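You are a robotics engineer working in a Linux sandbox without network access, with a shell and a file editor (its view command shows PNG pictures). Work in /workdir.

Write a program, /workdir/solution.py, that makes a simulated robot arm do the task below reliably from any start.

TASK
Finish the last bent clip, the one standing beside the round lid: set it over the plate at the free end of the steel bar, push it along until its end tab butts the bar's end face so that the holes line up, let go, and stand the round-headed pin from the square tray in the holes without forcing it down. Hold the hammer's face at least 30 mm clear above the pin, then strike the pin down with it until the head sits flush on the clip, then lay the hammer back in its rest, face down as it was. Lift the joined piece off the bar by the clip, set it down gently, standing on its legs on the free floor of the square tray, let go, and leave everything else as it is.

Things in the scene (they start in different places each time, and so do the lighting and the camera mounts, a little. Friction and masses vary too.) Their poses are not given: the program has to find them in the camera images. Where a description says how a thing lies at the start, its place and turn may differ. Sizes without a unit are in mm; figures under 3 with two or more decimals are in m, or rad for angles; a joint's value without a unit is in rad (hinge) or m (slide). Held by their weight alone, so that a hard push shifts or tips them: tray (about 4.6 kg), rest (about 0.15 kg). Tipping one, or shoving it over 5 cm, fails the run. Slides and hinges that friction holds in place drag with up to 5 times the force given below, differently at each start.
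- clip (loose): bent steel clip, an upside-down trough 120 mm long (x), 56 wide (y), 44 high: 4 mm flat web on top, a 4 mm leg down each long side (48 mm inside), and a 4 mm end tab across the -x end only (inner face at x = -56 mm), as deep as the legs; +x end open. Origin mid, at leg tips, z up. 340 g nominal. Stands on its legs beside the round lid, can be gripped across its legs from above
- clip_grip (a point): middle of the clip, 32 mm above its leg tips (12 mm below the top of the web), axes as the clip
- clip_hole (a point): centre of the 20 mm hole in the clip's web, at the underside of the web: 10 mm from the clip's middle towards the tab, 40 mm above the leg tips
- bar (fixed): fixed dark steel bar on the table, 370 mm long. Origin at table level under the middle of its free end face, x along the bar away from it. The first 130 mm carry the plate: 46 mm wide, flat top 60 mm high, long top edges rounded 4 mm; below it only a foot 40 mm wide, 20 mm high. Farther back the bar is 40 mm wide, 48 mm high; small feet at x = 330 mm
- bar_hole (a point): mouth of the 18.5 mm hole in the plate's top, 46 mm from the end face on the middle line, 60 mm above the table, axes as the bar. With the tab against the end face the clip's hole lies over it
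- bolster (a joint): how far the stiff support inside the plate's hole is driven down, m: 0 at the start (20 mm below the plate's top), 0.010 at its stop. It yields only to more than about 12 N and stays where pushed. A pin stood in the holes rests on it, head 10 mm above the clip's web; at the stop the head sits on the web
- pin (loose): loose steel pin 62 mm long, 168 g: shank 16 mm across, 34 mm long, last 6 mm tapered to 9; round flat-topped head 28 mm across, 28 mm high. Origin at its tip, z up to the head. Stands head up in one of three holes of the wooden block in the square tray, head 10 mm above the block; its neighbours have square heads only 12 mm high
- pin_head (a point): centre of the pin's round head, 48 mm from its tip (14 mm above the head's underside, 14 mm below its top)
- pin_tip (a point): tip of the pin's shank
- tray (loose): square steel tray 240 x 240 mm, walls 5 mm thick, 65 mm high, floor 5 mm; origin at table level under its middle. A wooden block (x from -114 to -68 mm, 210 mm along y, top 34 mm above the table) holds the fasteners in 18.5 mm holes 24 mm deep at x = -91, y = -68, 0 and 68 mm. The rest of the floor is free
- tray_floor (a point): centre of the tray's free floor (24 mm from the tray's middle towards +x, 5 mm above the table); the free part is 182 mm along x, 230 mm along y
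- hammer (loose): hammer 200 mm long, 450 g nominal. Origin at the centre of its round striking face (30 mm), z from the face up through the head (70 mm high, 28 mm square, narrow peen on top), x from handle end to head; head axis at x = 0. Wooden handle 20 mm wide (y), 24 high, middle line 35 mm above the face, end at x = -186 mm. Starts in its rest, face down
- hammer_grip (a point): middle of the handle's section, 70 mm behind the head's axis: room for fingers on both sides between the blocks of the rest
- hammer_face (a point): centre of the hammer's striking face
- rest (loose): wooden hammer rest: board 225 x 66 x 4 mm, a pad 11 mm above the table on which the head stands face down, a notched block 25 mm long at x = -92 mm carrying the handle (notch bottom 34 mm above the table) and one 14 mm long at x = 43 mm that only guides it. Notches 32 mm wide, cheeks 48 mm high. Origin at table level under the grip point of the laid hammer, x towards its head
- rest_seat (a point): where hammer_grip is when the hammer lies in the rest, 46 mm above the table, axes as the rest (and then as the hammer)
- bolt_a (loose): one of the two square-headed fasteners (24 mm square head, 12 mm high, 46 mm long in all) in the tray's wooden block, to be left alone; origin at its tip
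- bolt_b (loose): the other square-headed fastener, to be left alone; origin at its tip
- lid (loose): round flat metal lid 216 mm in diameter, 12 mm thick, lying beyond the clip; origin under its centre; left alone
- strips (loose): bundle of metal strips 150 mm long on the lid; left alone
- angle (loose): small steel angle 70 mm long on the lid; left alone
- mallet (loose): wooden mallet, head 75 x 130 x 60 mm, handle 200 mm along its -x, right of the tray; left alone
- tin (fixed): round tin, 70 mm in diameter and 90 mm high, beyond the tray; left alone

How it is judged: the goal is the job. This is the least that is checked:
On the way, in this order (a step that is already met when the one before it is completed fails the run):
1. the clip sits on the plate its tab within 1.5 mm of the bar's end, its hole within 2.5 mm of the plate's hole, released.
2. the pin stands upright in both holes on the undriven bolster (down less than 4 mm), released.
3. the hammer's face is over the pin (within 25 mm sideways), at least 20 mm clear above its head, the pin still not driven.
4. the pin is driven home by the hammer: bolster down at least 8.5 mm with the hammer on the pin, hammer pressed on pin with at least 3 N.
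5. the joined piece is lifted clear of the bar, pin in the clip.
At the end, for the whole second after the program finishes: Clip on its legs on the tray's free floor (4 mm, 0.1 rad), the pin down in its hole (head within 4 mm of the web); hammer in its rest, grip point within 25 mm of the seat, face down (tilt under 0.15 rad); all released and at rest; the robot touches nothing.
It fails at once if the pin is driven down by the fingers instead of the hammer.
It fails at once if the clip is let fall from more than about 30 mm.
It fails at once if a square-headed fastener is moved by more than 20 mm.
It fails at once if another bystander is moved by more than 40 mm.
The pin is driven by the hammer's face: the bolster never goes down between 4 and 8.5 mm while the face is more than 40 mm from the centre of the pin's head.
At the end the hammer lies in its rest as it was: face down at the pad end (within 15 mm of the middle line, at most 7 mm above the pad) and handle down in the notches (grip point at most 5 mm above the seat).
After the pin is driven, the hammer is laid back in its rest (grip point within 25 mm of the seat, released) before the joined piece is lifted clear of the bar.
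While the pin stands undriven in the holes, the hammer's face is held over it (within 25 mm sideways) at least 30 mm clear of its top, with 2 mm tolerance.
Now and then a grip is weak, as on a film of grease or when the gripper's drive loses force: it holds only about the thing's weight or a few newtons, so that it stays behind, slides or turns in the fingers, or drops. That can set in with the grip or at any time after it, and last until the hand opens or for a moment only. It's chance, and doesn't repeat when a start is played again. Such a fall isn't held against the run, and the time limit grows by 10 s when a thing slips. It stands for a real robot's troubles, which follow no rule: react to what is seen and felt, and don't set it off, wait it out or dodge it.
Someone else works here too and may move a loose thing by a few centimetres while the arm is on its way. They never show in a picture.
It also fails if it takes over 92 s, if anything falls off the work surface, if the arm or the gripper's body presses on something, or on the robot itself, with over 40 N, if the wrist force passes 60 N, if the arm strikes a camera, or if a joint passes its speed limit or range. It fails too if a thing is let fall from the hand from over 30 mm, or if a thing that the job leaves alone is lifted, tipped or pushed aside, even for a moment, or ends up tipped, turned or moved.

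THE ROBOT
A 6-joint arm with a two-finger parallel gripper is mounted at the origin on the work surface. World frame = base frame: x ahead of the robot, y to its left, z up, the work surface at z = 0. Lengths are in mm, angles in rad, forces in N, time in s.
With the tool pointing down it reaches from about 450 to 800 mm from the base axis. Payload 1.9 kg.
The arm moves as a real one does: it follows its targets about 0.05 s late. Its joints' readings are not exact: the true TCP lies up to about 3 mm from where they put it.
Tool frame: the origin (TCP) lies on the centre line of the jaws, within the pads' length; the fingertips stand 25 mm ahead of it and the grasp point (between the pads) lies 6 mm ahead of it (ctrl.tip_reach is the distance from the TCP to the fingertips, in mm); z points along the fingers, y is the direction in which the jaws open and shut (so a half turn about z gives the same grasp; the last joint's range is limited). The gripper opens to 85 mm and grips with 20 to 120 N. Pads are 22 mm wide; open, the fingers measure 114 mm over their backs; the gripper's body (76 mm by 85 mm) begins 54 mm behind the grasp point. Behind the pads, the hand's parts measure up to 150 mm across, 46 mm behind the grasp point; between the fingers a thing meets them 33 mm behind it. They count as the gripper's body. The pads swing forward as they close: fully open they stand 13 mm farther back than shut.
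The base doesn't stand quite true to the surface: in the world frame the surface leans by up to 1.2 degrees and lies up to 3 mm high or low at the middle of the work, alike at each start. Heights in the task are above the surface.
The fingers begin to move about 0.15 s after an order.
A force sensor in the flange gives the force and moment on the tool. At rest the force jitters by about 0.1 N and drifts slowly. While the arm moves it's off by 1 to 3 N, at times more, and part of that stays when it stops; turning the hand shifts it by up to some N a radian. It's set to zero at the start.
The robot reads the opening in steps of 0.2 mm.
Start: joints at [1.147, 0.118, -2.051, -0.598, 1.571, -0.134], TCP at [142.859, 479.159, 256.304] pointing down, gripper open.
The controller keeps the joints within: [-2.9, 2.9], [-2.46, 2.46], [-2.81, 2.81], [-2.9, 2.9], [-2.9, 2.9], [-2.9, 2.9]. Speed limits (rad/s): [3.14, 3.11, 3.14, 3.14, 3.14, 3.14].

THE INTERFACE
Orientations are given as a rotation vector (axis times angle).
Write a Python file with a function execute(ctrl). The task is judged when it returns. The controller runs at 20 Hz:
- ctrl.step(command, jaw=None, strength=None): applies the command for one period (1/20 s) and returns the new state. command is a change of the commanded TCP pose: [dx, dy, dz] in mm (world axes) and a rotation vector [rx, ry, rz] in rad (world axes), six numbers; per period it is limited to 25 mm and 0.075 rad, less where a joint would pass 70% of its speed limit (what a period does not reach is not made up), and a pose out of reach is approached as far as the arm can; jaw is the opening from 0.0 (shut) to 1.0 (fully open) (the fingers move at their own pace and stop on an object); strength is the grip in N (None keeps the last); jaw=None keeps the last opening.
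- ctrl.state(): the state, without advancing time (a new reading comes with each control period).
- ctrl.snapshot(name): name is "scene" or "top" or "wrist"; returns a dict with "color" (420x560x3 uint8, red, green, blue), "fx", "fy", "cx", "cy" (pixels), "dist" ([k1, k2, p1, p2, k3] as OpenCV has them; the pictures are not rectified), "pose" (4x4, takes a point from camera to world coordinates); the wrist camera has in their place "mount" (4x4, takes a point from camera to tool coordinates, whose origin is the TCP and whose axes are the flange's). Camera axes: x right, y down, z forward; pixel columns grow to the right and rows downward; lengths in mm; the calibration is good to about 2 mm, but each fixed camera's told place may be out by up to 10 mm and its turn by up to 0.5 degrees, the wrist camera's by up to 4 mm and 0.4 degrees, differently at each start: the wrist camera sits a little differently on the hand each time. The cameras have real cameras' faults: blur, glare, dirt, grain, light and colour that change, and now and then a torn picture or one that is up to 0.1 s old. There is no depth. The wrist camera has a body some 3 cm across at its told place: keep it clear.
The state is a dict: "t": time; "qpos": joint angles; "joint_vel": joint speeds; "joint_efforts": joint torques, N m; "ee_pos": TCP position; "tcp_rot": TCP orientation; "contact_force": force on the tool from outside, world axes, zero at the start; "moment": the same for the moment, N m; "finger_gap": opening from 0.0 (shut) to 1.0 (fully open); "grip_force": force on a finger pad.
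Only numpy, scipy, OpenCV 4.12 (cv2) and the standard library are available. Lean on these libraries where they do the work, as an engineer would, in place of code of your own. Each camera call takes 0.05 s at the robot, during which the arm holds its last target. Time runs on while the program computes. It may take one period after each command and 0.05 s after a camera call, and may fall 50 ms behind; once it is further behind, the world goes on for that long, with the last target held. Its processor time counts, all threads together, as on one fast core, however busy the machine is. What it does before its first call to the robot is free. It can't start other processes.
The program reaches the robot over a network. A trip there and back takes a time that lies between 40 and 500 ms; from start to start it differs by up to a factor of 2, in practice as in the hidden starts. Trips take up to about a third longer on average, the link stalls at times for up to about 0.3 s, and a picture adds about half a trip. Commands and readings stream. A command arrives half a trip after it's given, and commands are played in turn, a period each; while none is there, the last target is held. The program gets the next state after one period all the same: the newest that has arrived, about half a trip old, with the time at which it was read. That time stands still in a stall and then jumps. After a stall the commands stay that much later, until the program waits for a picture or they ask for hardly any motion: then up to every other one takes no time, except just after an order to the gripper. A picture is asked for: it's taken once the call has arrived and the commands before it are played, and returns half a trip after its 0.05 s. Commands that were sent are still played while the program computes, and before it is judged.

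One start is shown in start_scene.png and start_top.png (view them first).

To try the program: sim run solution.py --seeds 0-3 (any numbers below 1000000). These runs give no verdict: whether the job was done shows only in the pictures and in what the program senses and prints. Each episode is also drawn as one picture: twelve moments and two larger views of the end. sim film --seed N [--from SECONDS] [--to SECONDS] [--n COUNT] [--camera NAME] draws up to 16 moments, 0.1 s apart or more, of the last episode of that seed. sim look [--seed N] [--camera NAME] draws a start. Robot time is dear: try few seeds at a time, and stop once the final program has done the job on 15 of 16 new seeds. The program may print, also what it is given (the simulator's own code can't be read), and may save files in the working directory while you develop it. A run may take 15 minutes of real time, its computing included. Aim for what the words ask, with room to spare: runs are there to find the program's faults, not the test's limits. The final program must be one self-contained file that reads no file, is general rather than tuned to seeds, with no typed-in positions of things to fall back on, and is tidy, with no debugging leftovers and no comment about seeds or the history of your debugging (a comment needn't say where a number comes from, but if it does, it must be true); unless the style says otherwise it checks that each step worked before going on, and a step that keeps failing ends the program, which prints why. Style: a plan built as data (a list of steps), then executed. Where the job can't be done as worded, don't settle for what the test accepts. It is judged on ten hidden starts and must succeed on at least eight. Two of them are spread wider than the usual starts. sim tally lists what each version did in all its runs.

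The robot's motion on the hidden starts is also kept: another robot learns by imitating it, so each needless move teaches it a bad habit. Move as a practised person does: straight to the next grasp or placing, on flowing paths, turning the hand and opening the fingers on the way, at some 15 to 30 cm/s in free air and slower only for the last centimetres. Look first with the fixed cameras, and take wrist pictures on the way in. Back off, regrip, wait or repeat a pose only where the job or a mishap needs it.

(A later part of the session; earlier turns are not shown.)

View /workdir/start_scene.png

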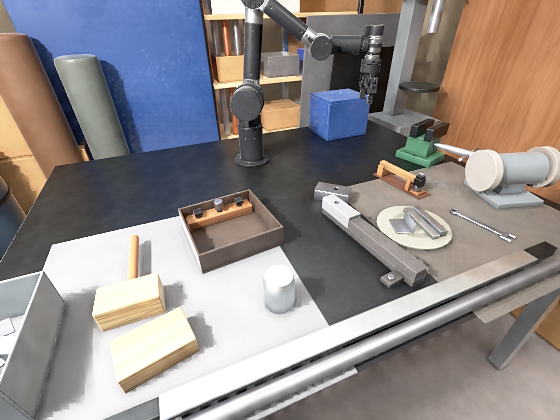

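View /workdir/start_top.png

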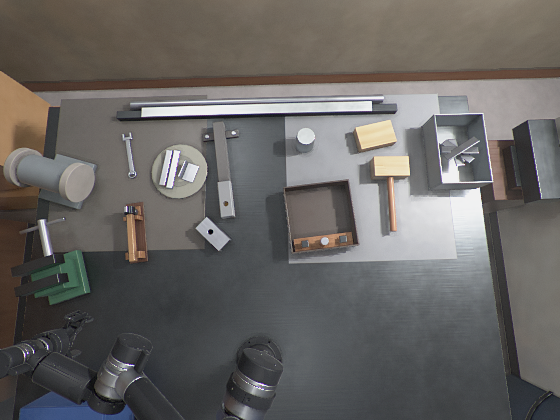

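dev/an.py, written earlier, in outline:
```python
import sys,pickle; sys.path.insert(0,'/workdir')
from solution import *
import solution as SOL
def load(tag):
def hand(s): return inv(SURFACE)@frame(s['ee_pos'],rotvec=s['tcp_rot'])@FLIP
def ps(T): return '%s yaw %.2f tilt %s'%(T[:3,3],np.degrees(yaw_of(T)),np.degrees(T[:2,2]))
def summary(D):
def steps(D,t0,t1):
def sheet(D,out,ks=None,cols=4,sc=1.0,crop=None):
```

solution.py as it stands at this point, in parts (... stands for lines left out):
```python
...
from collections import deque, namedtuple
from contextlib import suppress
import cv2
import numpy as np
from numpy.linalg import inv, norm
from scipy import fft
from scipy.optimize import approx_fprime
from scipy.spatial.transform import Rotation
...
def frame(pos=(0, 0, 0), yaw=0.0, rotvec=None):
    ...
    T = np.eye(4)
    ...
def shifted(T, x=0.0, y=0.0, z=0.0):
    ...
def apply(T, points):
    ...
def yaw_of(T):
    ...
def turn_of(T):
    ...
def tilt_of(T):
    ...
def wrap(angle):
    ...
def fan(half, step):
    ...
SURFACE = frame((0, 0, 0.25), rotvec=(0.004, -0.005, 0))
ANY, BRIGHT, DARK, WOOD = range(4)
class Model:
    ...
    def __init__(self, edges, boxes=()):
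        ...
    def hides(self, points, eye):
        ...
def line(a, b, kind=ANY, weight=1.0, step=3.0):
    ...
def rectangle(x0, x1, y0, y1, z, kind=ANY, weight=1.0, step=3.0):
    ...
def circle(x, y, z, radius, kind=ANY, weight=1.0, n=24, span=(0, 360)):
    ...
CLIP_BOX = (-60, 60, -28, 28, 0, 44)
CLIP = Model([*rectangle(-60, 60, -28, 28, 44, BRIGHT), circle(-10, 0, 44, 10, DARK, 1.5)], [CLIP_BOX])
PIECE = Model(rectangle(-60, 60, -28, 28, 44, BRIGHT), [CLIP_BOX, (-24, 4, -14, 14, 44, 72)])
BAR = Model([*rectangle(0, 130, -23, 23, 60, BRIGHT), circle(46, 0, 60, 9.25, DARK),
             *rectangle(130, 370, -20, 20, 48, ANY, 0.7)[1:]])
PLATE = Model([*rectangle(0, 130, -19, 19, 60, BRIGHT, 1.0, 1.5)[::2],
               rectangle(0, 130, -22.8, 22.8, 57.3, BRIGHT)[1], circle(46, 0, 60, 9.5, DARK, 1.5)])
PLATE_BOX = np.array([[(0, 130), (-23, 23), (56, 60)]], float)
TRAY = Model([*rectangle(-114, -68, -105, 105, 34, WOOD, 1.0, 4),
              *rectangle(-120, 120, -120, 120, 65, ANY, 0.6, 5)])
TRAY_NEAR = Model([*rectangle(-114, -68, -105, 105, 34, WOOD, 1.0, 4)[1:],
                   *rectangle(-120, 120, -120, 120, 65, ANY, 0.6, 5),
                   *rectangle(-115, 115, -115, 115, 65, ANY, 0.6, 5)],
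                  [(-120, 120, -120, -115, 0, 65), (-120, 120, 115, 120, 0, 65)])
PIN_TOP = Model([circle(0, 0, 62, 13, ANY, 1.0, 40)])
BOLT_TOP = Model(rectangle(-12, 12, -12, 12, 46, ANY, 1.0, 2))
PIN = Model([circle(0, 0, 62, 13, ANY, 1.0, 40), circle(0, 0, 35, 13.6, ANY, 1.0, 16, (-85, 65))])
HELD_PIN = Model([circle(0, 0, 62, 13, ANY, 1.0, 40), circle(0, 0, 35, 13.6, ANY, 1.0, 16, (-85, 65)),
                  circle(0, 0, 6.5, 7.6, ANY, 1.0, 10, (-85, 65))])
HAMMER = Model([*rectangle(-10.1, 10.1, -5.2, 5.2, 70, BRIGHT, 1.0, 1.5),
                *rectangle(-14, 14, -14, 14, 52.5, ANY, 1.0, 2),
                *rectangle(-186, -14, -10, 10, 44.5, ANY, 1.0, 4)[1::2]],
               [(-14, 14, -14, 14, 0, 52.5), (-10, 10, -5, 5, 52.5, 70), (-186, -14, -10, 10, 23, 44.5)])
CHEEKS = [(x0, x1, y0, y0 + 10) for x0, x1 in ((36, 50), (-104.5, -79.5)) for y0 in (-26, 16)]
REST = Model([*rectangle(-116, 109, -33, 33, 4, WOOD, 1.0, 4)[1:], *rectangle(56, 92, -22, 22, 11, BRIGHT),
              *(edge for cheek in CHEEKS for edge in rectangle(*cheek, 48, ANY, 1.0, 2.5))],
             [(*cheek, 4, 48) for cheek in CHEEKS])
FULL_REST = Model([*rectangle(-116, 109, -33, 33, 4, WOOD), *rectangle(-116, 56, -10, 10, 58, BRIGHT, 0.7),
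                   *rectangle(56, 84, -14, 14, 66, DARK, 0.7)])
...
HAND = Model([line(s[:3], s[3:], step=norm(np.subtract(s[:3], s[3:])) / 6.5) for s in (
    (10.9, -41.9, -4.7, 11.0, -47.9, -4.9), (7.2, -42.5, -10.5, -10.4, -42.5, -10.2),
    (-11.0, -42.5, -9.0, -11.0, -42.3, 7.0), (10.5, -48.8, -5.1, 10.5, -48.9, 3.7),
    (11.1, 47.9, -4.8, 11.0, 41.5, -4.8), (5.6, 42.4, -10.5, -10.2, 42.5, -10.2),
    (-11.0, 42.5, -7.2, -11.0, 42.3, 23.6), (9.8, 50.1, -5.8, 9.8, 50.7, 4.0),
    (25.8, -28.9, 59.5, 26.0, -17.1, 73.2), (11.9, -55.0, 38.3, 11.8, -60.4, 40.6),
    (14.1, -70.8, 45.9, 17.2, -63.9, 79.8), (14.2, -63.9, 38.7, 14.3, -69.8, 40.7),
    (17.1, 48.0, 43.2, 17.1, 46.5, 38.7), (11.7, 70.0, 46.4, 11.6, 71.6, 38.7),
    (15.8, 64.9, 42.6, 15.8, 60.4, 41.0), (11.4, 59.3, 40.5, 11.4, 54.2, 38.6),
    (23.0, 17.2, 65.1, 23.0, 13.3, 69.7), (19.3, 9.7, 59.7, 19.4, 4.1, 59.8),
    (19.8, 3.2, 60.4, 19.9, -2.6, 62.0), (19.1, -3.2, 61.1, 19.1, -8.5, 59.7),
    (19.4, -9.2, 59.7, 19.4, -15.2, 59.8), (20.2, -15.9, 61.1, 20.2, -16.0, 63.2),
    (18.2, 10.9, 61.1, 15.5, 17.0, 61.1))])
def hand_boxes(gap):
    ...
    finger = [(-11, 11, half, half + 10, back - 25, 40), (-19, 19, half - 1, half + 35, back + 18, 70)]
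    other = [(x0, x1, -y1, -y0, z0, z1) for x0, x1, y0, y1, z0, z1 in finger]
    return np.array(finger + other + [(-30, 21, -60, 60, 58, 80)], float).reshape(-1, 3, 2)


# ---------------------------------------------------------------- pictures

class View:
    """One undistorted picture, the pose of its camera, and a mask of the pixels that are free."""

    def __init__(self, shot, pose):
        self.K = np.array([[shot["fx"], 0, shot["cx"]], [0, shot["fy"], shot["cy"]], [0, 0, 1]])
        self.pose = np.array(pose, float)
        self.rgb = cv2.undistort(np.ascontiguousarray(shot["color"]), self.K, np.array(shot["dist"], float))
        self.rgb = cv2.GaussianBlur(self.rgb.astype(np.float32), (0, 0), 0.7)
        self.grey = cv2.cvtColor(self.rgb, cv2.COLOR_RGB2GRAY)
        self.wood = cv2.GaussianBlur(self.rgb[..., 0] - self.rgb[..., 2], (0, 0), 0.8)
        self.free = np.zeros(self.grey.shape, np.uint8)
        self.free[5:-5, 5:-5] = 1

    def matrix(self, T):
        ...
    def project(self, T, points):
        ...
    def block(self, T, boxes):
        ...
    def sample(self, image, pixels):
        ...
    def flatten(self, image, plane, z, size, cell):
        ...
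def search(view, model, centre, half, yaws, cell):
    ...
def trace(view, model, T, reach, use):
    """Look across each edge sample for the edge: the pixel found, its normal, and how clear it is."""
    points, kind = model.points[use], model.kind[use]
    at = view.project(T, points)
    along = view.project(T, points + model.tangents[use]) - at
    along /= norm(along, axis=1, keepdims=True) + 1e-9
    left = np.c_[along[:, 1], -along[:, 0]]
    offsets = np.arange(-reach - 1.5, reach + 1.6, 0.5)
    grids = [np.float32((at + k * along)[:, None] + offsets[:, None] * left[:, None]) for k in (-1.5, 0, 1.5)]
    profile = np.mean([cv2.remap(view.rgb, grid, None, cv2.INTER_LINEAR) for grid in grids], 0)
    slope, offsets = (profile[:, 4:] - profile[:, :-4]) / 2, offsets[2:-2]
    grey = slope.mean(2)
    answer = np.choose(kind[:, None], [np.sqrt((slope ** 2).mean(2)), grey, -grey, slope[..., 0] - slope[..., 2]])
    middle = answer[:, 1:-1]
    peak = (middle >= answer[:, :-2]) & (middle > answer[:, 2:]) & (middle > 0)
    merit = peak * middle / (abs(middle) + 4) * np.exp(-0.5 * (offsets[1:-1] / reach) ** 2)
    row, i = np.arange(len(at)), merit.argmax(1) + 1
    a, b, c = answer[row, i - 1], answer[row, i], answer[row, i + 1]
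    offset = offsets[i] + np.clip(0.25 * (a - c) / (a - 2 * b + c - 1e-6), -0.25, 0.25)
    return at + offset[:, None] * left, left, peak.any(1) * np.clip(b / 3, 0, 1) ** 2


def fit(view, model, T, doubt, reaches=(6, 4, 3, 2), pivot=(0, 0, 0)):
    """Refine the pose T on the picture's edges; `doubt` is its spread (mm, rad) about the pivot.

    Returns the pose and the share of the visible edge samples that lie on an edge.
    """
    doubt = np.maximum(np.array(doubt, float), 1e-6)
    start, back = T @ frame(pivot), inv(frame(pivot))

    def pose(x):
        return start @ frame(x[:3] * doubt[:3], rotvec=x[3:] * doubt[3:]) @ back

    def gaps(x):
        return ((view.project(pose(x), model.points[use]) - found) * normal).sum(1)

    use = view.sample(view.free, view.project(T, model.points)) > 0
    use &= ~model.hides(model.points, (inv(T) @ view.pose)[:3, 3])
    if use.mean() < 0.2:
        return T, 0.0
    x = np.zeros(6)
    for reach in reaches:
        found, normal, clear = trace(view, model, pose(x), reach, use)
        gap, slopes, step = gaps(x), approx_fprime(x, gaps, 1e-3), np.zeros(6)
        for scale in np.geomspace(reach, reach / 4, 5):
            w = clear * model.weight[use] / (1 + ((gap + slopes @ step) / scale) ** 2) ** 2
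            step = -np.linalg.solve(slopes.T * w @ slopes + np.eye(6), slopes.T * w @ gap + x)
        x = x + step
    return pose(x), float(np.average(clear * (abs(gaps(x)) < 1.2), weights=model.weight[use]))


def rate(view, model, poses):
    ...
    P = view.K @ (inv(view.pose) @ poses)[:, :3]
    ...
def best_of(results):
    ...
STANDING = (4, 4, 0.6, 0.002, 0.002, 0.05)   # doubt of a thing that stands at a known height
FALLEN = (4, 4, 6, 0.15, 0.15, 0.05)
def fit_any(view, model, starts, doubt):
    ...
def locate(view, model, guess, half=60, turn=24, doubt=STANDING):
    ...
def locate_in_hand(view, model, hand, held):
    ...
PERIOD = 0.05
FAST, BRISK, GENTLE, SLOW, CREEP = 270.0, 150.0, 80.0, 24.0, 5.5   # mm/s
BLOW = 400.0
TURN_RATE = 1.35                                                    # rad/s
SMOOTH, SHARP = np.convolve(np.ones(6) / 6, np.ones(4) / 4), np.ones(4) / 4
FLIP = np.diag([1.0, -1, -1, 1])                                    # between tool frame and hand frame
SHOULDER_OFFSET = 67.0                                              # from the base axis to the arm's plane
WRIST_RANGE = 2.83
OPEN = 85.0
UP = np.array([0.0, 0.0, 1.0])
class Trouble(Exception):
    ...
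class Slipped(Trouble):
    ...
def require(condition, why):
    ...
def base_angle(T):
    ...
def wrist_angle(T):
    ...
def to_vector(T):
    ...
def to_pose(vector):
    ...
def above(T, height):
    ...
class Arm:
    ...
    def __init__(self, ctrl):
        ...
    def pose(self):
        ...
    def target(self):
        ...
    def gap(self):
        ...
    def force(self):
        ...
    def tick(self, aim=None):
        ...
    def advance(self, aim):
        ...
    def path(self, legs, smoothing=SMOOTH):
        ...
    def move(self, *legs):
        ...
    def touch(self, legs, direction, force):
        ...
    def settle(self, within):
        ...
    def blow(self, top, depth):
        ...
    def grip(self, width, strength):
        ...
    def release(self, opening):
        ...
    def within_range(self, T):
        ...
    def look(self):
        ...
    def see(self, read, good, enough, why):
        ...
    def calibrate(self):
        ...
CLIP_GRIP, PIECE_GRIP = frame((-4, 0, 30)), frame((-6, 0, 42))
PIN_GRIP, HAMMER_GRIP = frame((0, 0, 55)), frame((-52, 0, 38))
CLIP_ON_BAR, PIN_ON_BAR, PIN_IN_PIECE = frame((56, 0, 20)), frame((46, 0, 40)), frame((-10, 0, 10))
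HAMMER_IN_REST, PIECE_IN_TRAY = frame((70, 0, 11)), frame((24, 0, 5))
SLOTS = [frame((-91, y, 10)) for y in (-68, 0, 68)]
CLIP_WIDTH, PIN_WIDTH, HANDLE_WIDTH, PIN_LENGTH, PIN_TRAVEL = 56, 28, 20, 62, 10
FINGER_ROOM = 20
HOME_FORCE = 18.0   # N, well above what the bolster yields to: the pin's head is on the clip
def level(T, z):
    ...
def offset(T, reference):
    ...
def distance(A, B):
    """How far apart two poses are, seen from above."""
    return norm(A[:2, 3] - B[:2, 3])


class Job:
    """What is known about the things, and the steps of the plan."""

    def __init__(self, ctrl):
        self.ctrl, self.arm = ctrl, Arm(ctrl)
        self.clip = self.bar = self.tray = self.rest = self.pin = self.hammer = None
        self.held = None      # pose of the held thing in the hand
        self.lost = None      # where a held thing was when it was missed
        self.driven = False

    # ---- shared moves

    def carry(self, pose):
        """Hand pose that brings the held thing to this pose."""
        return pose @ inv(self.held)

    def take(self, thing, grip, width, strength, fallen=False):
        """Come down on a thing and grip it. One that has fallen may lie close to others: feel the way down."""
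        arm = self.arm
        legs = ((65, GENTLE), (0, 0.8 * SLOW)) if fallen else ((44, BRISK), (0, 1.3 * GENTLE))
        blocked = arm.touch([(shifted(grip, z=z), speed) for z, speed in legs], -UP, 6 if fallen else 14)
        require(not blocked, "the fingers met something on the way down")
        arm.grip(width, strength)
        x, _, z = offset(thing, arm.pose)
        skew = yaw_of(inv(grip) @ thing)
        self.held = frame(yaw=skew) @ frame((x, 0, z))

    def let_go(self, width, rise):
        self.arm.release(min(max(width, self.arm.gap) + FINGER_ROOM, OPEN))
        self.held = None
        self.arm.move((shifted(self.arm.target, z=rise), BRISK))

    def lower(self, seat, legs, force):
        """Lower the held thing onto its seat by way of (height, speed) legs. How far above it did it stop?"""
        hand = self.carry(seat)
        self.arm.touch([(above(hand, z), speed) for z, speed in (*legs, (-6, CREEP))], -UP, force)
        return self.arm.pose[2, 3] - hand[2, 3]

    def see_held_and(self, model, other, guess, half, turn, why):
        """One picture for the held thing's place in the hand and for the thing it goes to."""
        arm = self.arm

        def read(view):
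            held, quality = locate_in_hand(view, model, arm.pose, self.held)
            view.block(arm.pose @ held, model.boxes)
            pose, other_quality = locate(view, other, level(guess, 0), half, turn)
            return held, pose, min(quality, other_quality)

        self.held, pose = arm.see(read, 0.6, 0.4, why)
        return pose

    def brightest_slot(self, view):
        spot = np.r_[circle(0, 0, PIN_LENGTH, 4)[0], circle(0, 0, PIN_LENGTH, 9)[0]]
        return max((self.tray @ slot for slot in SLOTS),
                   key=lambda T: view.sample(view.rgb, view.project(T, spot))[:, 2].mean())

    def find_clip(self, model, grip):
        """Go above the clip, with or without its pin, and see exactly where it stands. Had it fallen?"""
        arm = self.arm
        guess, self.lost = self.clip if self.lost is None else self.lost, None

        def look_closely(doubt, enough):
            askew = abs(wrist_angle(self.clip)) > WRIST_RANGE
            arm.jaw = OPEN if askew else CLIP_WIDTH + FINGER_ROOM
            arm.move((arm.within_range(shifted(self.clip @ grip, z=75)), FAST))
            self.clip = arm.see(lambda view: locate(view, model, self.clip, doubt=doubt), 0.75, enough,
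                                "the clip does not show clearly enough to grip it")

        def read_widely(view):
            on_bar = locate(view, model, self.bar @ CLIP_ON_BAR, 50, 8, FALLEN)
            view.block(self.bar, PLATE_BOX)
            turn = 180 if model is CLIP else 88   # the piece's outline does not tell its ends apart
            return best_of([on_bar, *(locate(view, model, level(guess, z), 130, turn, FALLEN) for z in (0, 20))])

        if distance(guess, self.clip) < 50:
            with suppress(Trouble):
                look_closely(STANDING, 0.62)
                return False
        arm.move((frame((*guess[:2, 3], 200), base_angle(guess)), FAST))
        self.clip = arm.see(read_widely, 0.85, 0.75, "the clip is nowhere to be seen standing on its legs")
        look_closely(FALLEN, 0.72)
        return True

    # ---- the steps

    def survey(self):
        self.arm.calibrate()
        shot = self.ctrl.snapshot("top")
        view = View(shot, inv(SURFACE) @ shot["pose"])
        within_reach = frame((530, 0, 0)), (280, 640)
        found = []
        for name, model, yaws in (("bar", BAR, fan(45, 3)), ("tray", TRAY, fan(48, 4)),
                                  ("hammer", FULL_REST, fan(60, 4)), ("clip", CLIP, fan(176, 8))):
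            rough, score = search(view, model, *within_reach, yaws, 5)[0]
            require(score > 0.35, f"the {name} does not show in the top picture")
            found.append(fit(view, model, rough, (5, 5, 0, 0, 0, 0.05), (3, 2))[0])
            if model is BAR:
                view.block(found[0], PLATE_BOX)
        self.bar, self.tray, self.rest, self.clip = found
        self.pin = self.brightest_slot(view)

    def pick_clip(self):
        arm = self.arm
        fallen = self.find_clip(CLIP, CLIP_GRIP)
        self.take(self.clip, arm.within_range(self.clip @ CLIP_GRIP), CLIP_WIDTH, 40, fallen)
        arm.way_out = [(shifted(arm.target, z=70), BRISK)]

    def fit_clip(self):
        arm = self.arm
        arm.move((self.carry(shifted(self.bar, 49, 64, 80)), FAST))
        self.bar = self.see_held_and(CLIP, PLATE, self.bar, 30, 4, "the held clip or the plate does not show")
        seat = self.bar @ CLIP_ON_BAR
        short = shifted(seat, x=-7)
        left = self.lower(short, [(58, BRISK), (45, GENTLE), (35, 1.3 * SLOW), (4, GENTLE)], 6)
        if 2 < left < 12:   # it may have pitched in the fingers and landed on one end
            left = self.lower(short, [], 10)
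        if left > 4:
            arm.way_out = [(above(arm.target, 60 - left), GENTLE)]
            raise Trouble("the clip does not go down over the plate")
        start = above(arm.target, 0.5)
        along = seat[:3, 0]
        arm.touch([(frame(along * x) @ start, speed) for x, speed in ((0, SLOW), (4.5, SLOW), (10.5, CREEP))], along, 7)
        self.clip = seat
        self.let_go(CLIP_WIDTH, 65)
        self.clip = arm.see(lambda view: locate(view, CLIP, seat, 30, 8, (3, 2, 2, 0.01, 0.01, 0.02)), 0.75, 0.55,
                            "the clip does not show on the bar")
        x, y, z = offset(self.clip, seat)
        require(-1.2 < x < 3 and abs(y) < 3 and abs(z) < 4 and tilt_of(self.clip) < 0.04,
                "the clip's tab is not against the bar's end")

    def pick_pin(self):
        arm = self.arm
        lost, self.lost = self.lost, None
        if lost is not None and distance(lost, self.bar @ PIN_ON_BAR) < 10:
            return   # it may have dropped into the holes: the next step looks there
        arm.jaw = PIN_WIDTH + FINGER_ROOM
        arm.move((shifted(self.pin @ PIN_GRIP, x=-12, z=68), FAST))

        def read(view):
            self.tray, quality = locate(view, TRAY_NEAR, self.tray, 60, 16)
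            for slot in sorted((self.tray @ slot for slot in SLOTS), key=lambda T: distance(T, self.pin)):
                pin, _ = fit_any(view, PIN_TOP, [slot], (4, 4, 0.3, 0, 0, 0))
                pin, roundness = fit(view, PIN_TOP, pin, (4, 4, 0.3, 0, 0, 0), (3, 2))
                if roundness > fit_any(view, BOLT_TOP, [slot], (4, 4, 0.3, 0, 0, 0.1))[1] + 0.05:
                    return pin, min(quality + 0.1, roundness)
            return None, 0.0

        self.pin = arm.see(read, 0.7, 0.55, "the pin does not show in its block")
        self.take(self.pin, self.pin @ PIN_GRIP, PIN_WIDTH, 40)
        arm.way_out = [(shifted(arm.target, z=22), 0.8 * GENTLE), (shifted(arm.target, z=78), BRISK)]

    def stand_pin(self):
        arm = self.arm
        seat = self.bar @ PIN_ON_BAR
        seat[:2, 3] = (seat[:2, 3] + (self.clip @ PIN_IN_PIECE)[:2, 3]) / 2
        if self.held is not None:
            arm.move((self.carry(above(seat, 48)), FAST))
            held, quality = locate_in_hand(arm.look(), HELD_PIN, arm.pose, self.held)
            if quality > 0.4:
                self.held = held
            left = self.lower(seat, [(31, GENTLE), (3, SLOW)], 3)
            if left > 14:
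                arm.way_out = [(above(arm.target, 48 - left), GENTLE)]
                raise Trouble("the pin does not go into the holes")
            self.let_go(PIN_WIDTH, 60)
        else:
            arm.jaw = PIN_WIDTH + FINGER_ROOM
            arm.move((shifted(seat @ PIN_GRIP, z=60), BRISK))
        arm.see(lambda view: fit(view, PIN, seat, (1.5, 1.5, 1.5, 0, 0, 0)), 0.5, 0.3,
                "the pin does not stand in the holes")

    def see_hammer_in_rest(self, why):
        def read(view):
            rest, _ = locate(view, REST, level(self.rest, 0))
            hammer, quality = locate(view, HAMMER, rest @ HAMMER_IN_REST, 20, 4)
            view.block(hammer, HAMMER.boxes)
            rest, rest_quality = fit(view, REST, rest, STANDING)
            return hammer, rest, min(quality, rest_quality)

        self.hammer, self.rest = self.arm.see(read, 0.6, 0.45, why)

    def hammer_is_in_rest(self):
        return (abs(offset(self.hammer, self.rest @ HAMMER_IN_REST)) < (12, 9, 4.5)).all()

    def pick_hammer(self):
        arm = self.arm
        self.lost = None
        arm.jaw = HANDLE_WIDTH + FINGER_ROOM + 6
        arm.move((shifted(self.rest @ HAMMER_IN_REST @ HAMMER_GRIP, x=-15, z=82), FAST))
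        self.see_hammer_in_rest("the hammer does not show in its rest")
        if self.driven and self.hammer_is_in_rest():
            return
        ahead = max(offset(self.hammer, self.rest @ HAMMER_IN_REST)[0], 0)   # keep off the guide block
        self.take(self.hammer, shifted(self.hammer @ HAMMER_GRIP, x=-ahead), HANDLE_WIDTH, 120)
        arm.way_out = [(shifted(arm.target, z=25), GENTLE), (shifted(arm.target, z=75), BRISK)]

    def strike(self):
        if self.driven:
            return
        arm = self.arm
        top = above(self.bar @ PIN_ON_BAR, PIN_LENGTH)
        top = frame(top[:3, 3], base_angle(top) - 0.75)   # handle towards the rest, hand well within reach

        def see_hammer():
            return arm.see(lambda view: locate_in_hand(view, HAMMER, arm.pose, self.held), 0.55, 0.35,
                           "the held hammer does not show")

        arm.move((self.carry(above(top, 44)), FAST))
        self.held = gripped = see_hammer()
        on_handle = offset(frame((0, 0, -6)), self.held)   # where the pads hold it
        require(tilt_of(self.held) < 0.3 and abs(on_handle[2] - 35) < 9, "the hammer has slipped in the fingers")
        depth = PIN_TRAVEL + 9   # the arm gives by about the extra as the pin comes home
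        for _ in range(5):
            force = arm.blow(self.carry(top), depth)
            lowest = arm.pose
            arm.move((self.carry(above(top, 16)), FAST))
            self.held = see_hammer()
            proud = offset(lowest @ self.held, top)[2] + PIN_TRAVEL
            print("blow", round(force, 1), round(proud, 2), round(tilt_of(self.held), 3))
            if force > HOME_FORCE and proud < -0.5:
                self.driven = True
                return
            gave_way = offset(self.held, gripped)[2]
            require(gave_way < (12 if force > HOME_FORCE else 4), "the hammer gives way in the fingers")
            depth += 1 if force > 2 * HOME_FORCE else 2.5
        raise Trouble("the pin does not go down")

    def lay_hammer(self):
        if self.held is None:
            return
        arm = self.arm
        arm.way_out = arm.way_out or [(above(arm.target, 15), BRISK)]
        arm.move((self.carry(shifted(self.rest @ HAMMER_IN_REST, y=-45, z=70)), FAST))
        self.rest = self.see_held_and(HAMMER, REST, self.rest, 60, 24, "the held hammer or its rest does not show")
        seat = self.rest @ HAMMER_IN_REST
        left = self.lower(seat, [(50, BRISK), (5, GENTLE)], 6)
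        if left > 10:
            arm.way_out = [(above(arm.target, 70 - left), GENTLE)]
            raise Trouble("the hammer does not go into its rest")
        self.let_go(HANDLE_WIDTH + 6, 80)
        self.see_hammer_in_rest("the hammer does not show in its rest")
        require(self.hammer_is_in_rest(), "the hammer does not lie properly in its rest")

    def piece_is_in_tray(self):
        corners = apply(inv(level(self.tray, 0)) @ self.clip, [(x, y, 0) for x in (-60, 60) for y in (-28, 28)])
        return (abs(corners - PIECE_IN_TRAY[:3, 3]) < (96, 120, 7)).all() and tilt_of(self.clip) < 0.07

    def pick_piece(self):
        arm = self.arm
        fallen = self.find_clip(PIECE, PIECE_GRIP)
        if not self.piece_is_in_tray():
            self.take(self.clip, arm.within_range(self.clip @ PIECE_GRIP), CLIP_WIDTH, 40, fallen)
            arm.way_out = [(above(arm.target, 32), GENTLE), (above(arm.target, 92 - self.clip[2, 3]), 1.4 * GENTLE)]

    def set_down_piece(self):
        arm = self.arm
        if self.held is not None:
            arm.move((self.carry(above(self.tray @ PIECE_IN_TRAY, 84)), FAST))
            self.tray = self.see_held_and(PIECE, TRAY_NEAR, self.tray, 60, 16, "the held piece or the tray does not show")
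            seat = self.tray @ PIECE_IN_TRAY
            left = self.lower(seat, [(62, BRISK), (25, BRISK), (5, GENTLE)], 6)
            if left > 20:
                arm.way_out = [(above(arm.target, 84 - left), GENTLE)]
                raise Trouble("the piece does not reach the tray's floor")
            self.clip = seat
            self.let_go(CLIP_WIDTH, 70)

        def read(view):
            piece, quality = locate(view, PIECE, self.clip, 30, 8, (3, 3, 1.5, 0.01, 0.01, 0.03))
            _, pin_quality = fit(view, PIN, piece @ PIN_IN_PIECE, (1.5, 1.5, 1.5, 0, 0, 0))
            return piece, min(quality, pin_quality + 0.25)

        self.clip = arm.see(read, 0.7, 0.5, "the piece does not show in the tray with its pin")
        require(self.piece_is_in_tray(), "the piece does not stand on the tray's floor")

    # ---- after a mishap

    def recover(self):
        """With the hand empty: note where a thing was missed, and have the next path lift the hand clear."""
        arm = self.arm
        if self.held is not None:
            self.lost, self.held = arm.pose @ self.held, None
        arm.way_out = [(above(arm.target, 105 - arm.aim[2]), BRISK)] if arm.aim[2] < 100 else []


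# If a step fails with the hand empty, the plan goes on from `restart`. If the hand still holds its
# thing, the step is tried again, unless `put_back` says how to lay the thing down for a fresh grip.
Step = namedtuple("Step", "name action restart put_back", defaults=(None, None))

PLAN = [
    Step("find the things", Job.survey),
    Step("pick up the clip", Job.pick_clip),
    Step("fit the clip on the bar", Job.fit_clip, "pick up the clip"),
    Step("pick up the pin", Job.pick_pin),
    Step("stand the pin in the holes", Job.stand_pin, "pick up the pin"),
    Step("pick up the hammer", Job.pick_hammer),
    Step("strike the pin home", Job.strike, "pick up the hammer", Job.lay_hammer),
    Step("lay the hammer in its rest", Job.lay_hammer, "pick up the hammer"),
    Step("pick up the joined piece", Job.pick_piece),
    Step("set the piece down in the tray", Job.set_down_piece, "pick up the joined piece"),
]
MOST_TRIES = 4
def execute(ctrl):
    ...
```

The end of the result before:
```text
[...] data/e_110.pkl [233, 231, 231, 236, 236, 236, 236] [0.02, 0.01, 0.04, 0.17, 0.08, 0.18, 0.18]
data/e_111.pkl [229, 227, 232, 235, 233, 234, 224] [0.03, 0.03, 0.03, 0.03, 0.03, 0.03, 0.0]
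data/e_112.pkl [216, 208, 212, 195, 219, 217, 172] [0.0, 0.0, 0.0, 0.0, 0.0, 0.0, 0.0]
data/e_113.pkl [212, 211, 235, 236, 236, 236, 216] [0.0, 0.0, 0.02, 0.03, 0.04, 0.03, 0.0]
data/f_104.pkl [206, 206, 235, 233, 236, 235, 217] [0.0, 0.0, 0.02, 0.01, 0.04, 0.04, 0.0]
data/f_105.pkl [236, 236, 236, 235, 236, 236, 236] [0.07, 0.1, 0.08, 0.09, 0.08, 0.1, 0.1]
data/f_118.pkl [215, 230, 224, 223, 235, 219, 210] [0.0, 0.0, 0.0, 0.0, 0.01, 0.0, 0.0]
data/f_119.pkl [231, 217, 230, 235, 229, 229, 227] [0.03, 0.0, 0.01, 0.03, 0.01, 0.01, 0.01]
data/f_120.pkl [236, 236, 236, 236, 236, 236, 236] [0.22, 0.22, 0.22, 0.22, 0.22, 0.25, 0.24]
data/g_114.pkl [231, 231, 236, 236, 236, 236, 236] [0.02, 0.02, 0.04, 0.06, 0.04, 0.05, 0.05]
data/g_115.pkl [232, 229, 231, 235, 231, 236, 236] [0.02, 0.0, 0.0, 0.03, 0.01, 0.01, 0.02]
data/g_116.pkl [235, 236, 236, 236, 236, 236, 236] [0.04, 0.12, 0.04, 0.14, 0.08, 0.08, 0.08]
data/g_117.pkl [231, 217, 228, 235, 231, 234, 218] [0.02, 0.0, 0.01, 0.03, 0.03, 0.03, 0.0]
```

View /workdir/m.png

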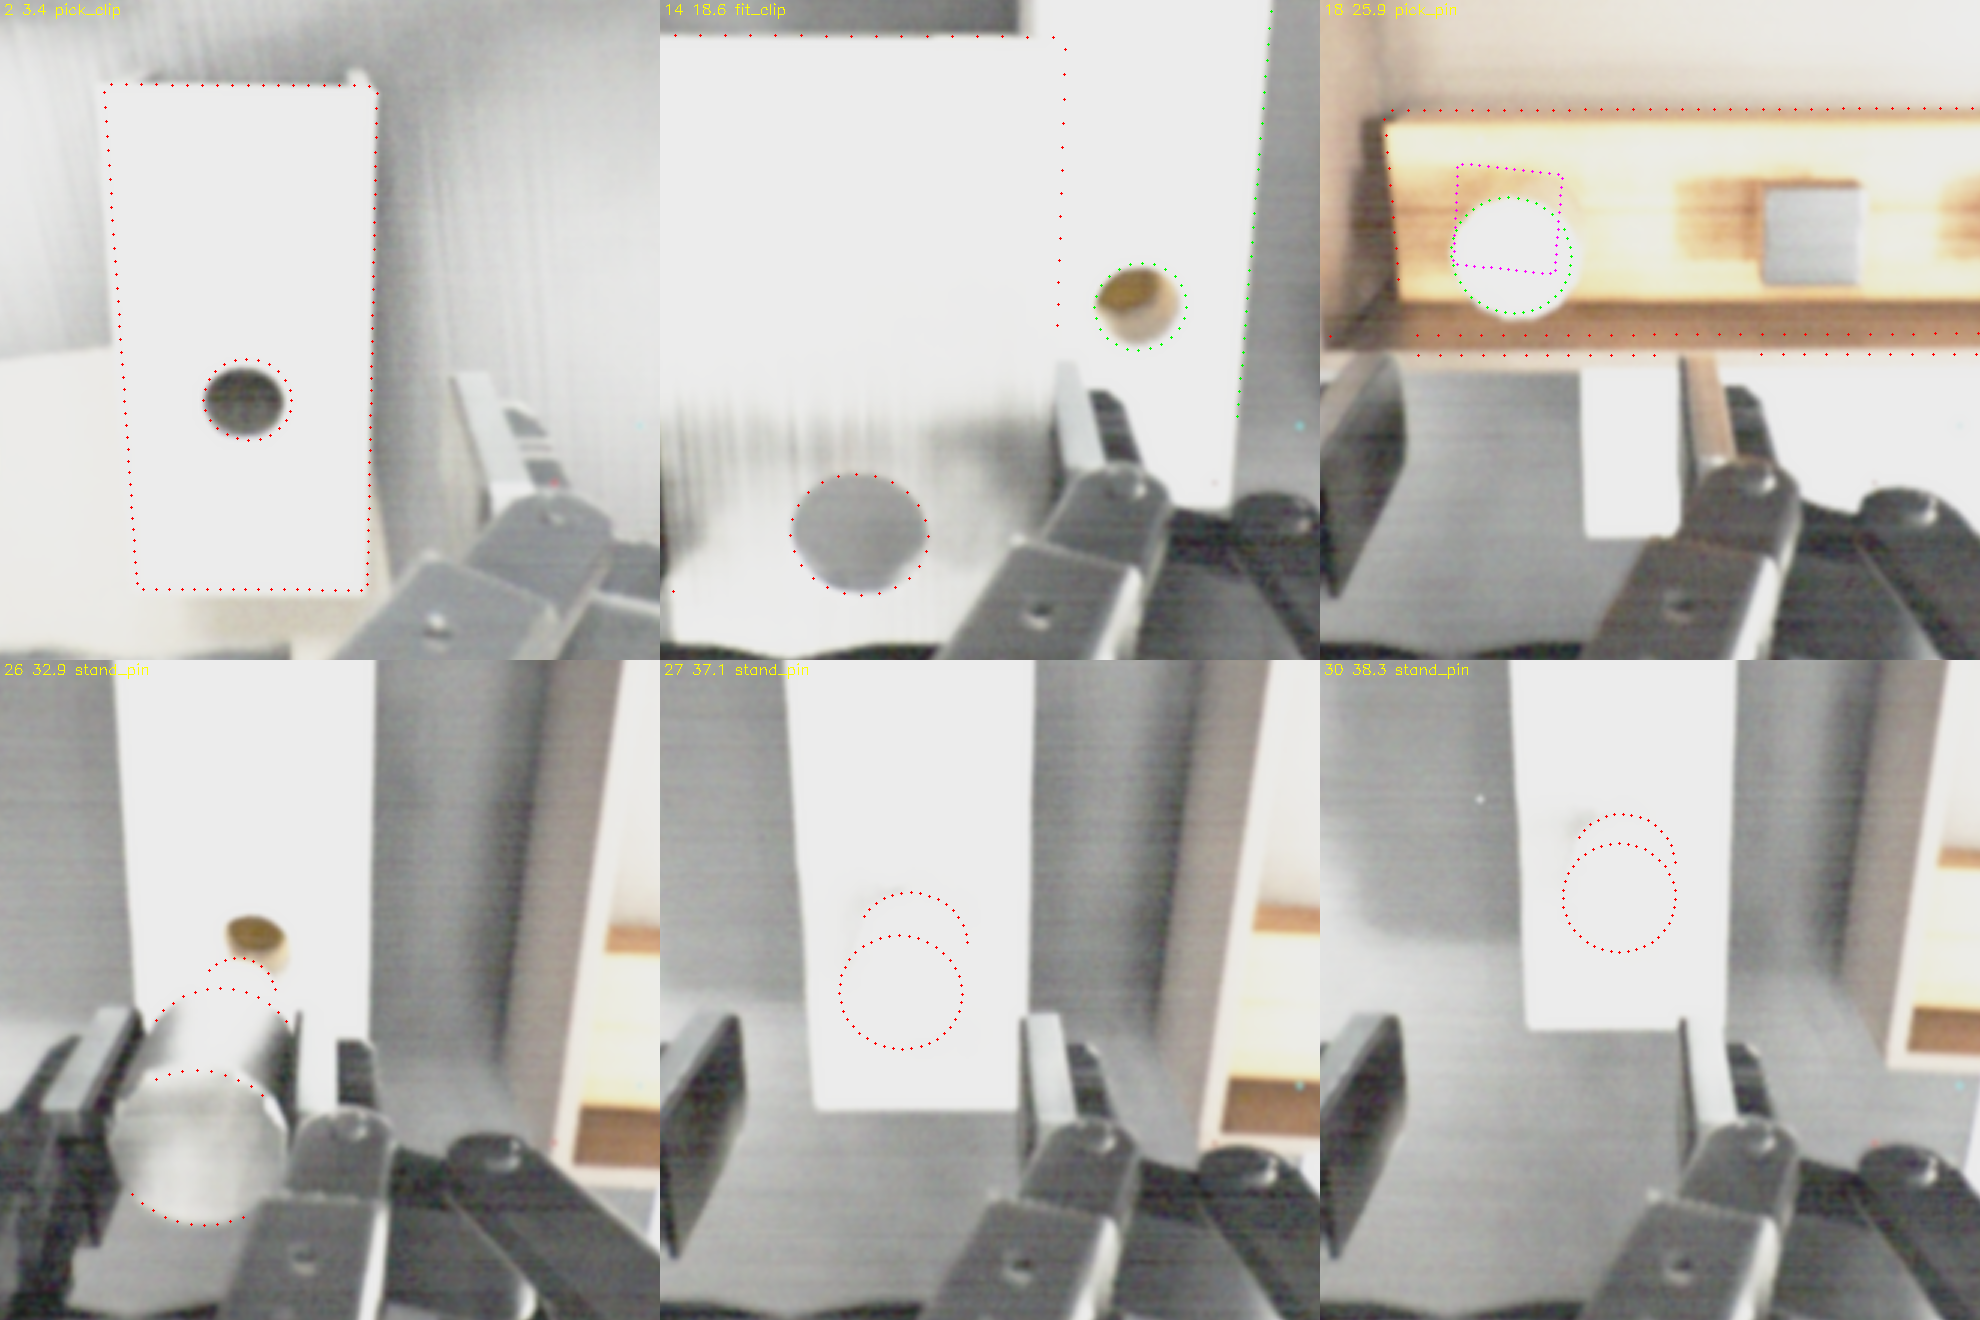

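```bash
cd /workdir && cp solution.py dev/v9.py && python3 - <<'EOF'
s=open('solution.py').read()
def rep(a,b):
    global s
    assert s.count(a)==1,(s.count(a),a)
    s=s.replace(a,b)
def between(a,b,new):
    global s
    i=s.index(a); j=s.index(b,i); s=s[:i]+new+s[j:]
rep('''class View:
''','''# The cameras squeeze highlights together below their white level; this table spreads them again.
WHITE = 230
TONES = np.interp(np.arange(256), (0, 200, 220, WHITE, 236, 255), (0, 200, 226, 248, 272, 290)).astype(np.float32)
BLOOM = 0.7   # pixels, spread of how far burnt-out areas swell


class View:
''')
rep("cv2.GaussianBlur(self.rgb.astype(np.float32), (0, 0), 0.7)","cv2.GaussianBlur(cv2.LUT(self.rgb, TONES), (0, 0), 0.7)")
rep('''    """Look across each edge sample for the edge: the pixel found, its normal, and how clear it is."""''',
'''    """Look across each edge sample for the edge.

    Returns the pixel found, its normal, how clear it is, and how burnt out the picture is on either side.
    """''')
rep('''    return at + offset[:, None] * left, left, peak.any(1) * np.clip(b / 3, 0, 1) ** 2
''','''    found = at + offset[:, None] * left
    sides = [view.sample(view.rgb, found + k * left).min(1) for k in (-3, 3)]
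    burnt = np.interp(sides, (TONES[WHITE] - 25, TONES[WHITE] + 15), (0, 1))
    return found, left, peak.any(1) * np.clip(b / 3, 0, 1) ** 2, burnt
''')
rep("frame(x[:3] * doubt[:3], rotvec=x[3:] * doubt[3:])","frame(x[:3] * doubt[:3], rotvec=x[3:6] * doubt[3:])")
rep("- found) * normal).sum(1)\n","- found) * normal).sum(1) + x[6] * BLOOM * (burnt[0] - burnt[1])\n")
rep("    x = np.zeros(6)\n","    x = np.zeros(7)   # shift, turn and bloom, each over its spread\n")
rep("found, normal, clear = trace","found, normal, clear, burnt = trace")
rep("1e-3), np.zeros(6)","1e-3), np.zeros(7)")
rep("np.eye(6)","np.eye(7)")
rep('''    return pose(x), float(np.average(clear * (abs(gaps(x)) < 1.2), weights=model.weight[use]))''',
'''    visible = model.weight[use] * (1 - 0.6 * burnt.min(0) * (1 - clear))   # no edge shows between two whites
    return pose(x), float(np.average(clear * (abs(gaps(x)) < 1.2), weights=visible))''')
open('solution.py','w').write(s)
EOF
cat > dev/mk.py <<'EOF'
import sys,glob,pickle; sys.path.insert(0,'dev')
from an import *
out=[]
for t in sorted(glob.glob('data/[bcdefgh]_*.pkl')):
    t=t[5:-4]; D=load(t); best={}
    if t in('b_5','b_6'): continue
    for f in D['fit']:
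        if f[1]<2 or 'overlook' in f[7] or f[0]=='BOLT_TOP': continue
        k=(f[1],f[0])
        if k not in best or f[5]>best[k][5]: best[k]=f
    seen=set()
    for k,f in best.items():
        key=(f[7].split('/')[0],f[0],f[8]=='inhand')
        if key in seen or (f[5]<.4 and t!='f_120'): continue
        seen.add(key); out.append((t,key,D['snap'][k[0]][1],f,hand(D['snap'][k[0]][2])))
pickle.dump(out,open('data/set.bin','wb')); print(len(out))
EOF
cat > dev/ev.py <<'EOF'
import sys,pickle,importlib,numpy as np; sys.path[:0]=['.','dev']
np.set_printoptions(precision=2,suppress=True,linewidth=200)
data=pickle.load(open('data/set.bin','rb'))
def run(S):
    R={}
    for t,key,p,f,h in data:
        v=S.View(p,f[2]); v.free=np.unpackbits(f[6]).reshape(420,560); m=getattr(S,f[0])
        if key[2]:
            H0=np.linalg.inv(h)@f[3]; H,q=S.locate_in_hand(v,m,h,H0); z=H[2,3]-H0[2,3]; T=h@H
        else:
            z0={'CLIP':20*(key[0]=='fit_clip'),'PIECE':20 if key[0]=='pick_piece' else 5,'HAMMER':11,'PIN_TOP':10,'PIN':40 if key[0]=='stand_pin' else 15}.get(f[0],0)
            d=f[8][0]; T0=f[4].copy()
            ray=T0[:3,3]-f[2][:3,3]; T0[:3,3]+=ray*(z0-T0[2,3])/ray[2]
            T,q=S.fit(v,m,S.level(T0,z0),d); z=T[2,3]-z0
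        R.setdefault(key,[]).append((q,z,np.linalg.norm((T-f[4])[:2,3]),t=='f_120'))
    return R
if __name__=='__main__':
    Rs=[run(importlib.import_module(n)) for n in sys.argv[1:]]
    for k in Rs[0]:
        o=[]
        for R in Rs:
            a=np.array(R[k]); b=a[a[:,3]>0]
            o.append('q %.2f/%.2f z %5.2f±%.2f dxy %.1f 120:%-12s'%(np.median(a[:,0]),a[a[:,3]==0,0].min(),np.median(a[:,1]),a[:,1].std(),a[:,2].max(),'%.2f %.1f'%tuple(b[0,:2]) if len(b) else ''))
        print(('%s %s%s'%(k[0][:9],k[1],'*'*k[2])).ljust(20),' | '.join(o))
EOF
python3 dev/mk.py; python3 dev/ev.py v9 solution
```

```text
444
pick_clip CLIP       q 0.94/0.76 z  0.81±0.39 dxy 0.0 120:0.43 0.3     | q 0.98/0.91 z  0.49±0.36 dxy 1.3 120:0.99 0.1    
fit_clip CLIP*       q 0.93/0.71 z -0.78±0.91 dxy 0.0 120:0.69 -4.6    | q 0.93/0.73 z -0.85±1.03 dxy 0.3 120:0.87 -5.2   
fit_clip PLATE       q 0.95/0.81 z -0.39±0.25 dxy 0.1 120:0.69 0.0     | q 0.97/0.81 z -0.46±0.19 dxy 1.0 120:0.92 -0.1   
fit_clip CLIP        q 0.97/0.78 z  0.81±0.84 dxy 0.1 120:0.70 3.5     | q 0.97/0.81 z  0.33±0.54 dxy 1.4 120:0.94 0.1    
pick_pin TRAY_NEAR   q 0.96/0.75 z -0.71±0.52 dxy 2.7 120:0.60 -0.9    | q 0.97/0.72 z -0.72±0.50 dxy 2.7 120:0.68 -0.5   
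pick_pin PIN_TOP     q 0.97/0.57 z  0.04±0.01 dxy 1.2 120:0.57 0.0     | q 1.00/0.57 z  0.04±0.01 dxy 1.3 120:1.00 0.0    
stand_pin HELD_PIN*  q 0.75/0.56 z -0.72±0.63 dxy 0.0 120:0.64 -0.6    | q 0.77/0.56 z -0.76±0.62 dxy 0.9 120:0.81 -0.9   
stand_pin PIN        q 0.75/0.61 z -0.33±0.37 dxy 0.6 120:0.09 0.1     | q 0.76/0.63 z -0.36±0.38 dxy 0.7 120:0.27 -0.0   
pick_hamm HAMMER     q 0.82/0.75 z  0.06±0.10 dxy 0.2 120:             | q 0.82/0.71 z  0.00±0.11 dxy 0.2 120:            
pick_hamm REST       q 0.88/0.83 z -0.13±0.25 dxy 0.1 120:             | q 0.88/0.83 z -0.16±0.25 dxy 0.2 120:            
strike HAMMER*       q 0.80/0.63 z -0.91±0.92 dxy 1.8 120:             | q 0.81/0.66 z -0.82±0.90 dxy 1.8 120:            
lay_hamme HAMMER*    q 0.82/0.71 z  0.11±0.40 dxy 4.6 120:             | q 0.84/0.73 z  0.02±0.65 dxy 3.7 120:            
lay_hamme REST       q 0.80/0.76 z -0.07±0.10 dxy 0.3 120:             | q 0.81/0.76 z -0.08±0.10 dxy 0.3 120:            
lay_hamme HAMMER     q 0.88/0.77 z  0.11±0.09 dxy 0.3 120:             | q 0.87/0.77 z  0.08±0.08 dxy 0.3 120:            
pick_piec PIECE      q 1.00/0.84 z  0.19±0.27 dxy 0.9 120:             | q 1.00/0.84 z  0.07±0.27 dxy 1.2 120:            
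set_down_ PIECE*     q 0.96/0.90 z -0.76±1.29 dxy 0.0 120:             | q 0.96/0.90 z -0.83±1.30 dxy 0.4 120:            
set_down_ TRAY_NEAR  q 0.93/0.70 z -1.55±0.97 dxy 0.1 120:             | q 0.94/0.70 z -1.54±0.96 dxy 0.2 120:            
set_down_ PIECE      q 1.00/1.00 z  0.25±0.69 dxy 0.2 120:             | q 1.00/1.00 z  0.08±0.47 dxy 0.5 120:            
set_down_ PIN        q 0.83/0.49 z -0.19±0.64 dxy 0.9 120:             | q 0.86/0.65 z -0.33±0.70 dxy 0.6 120:
```

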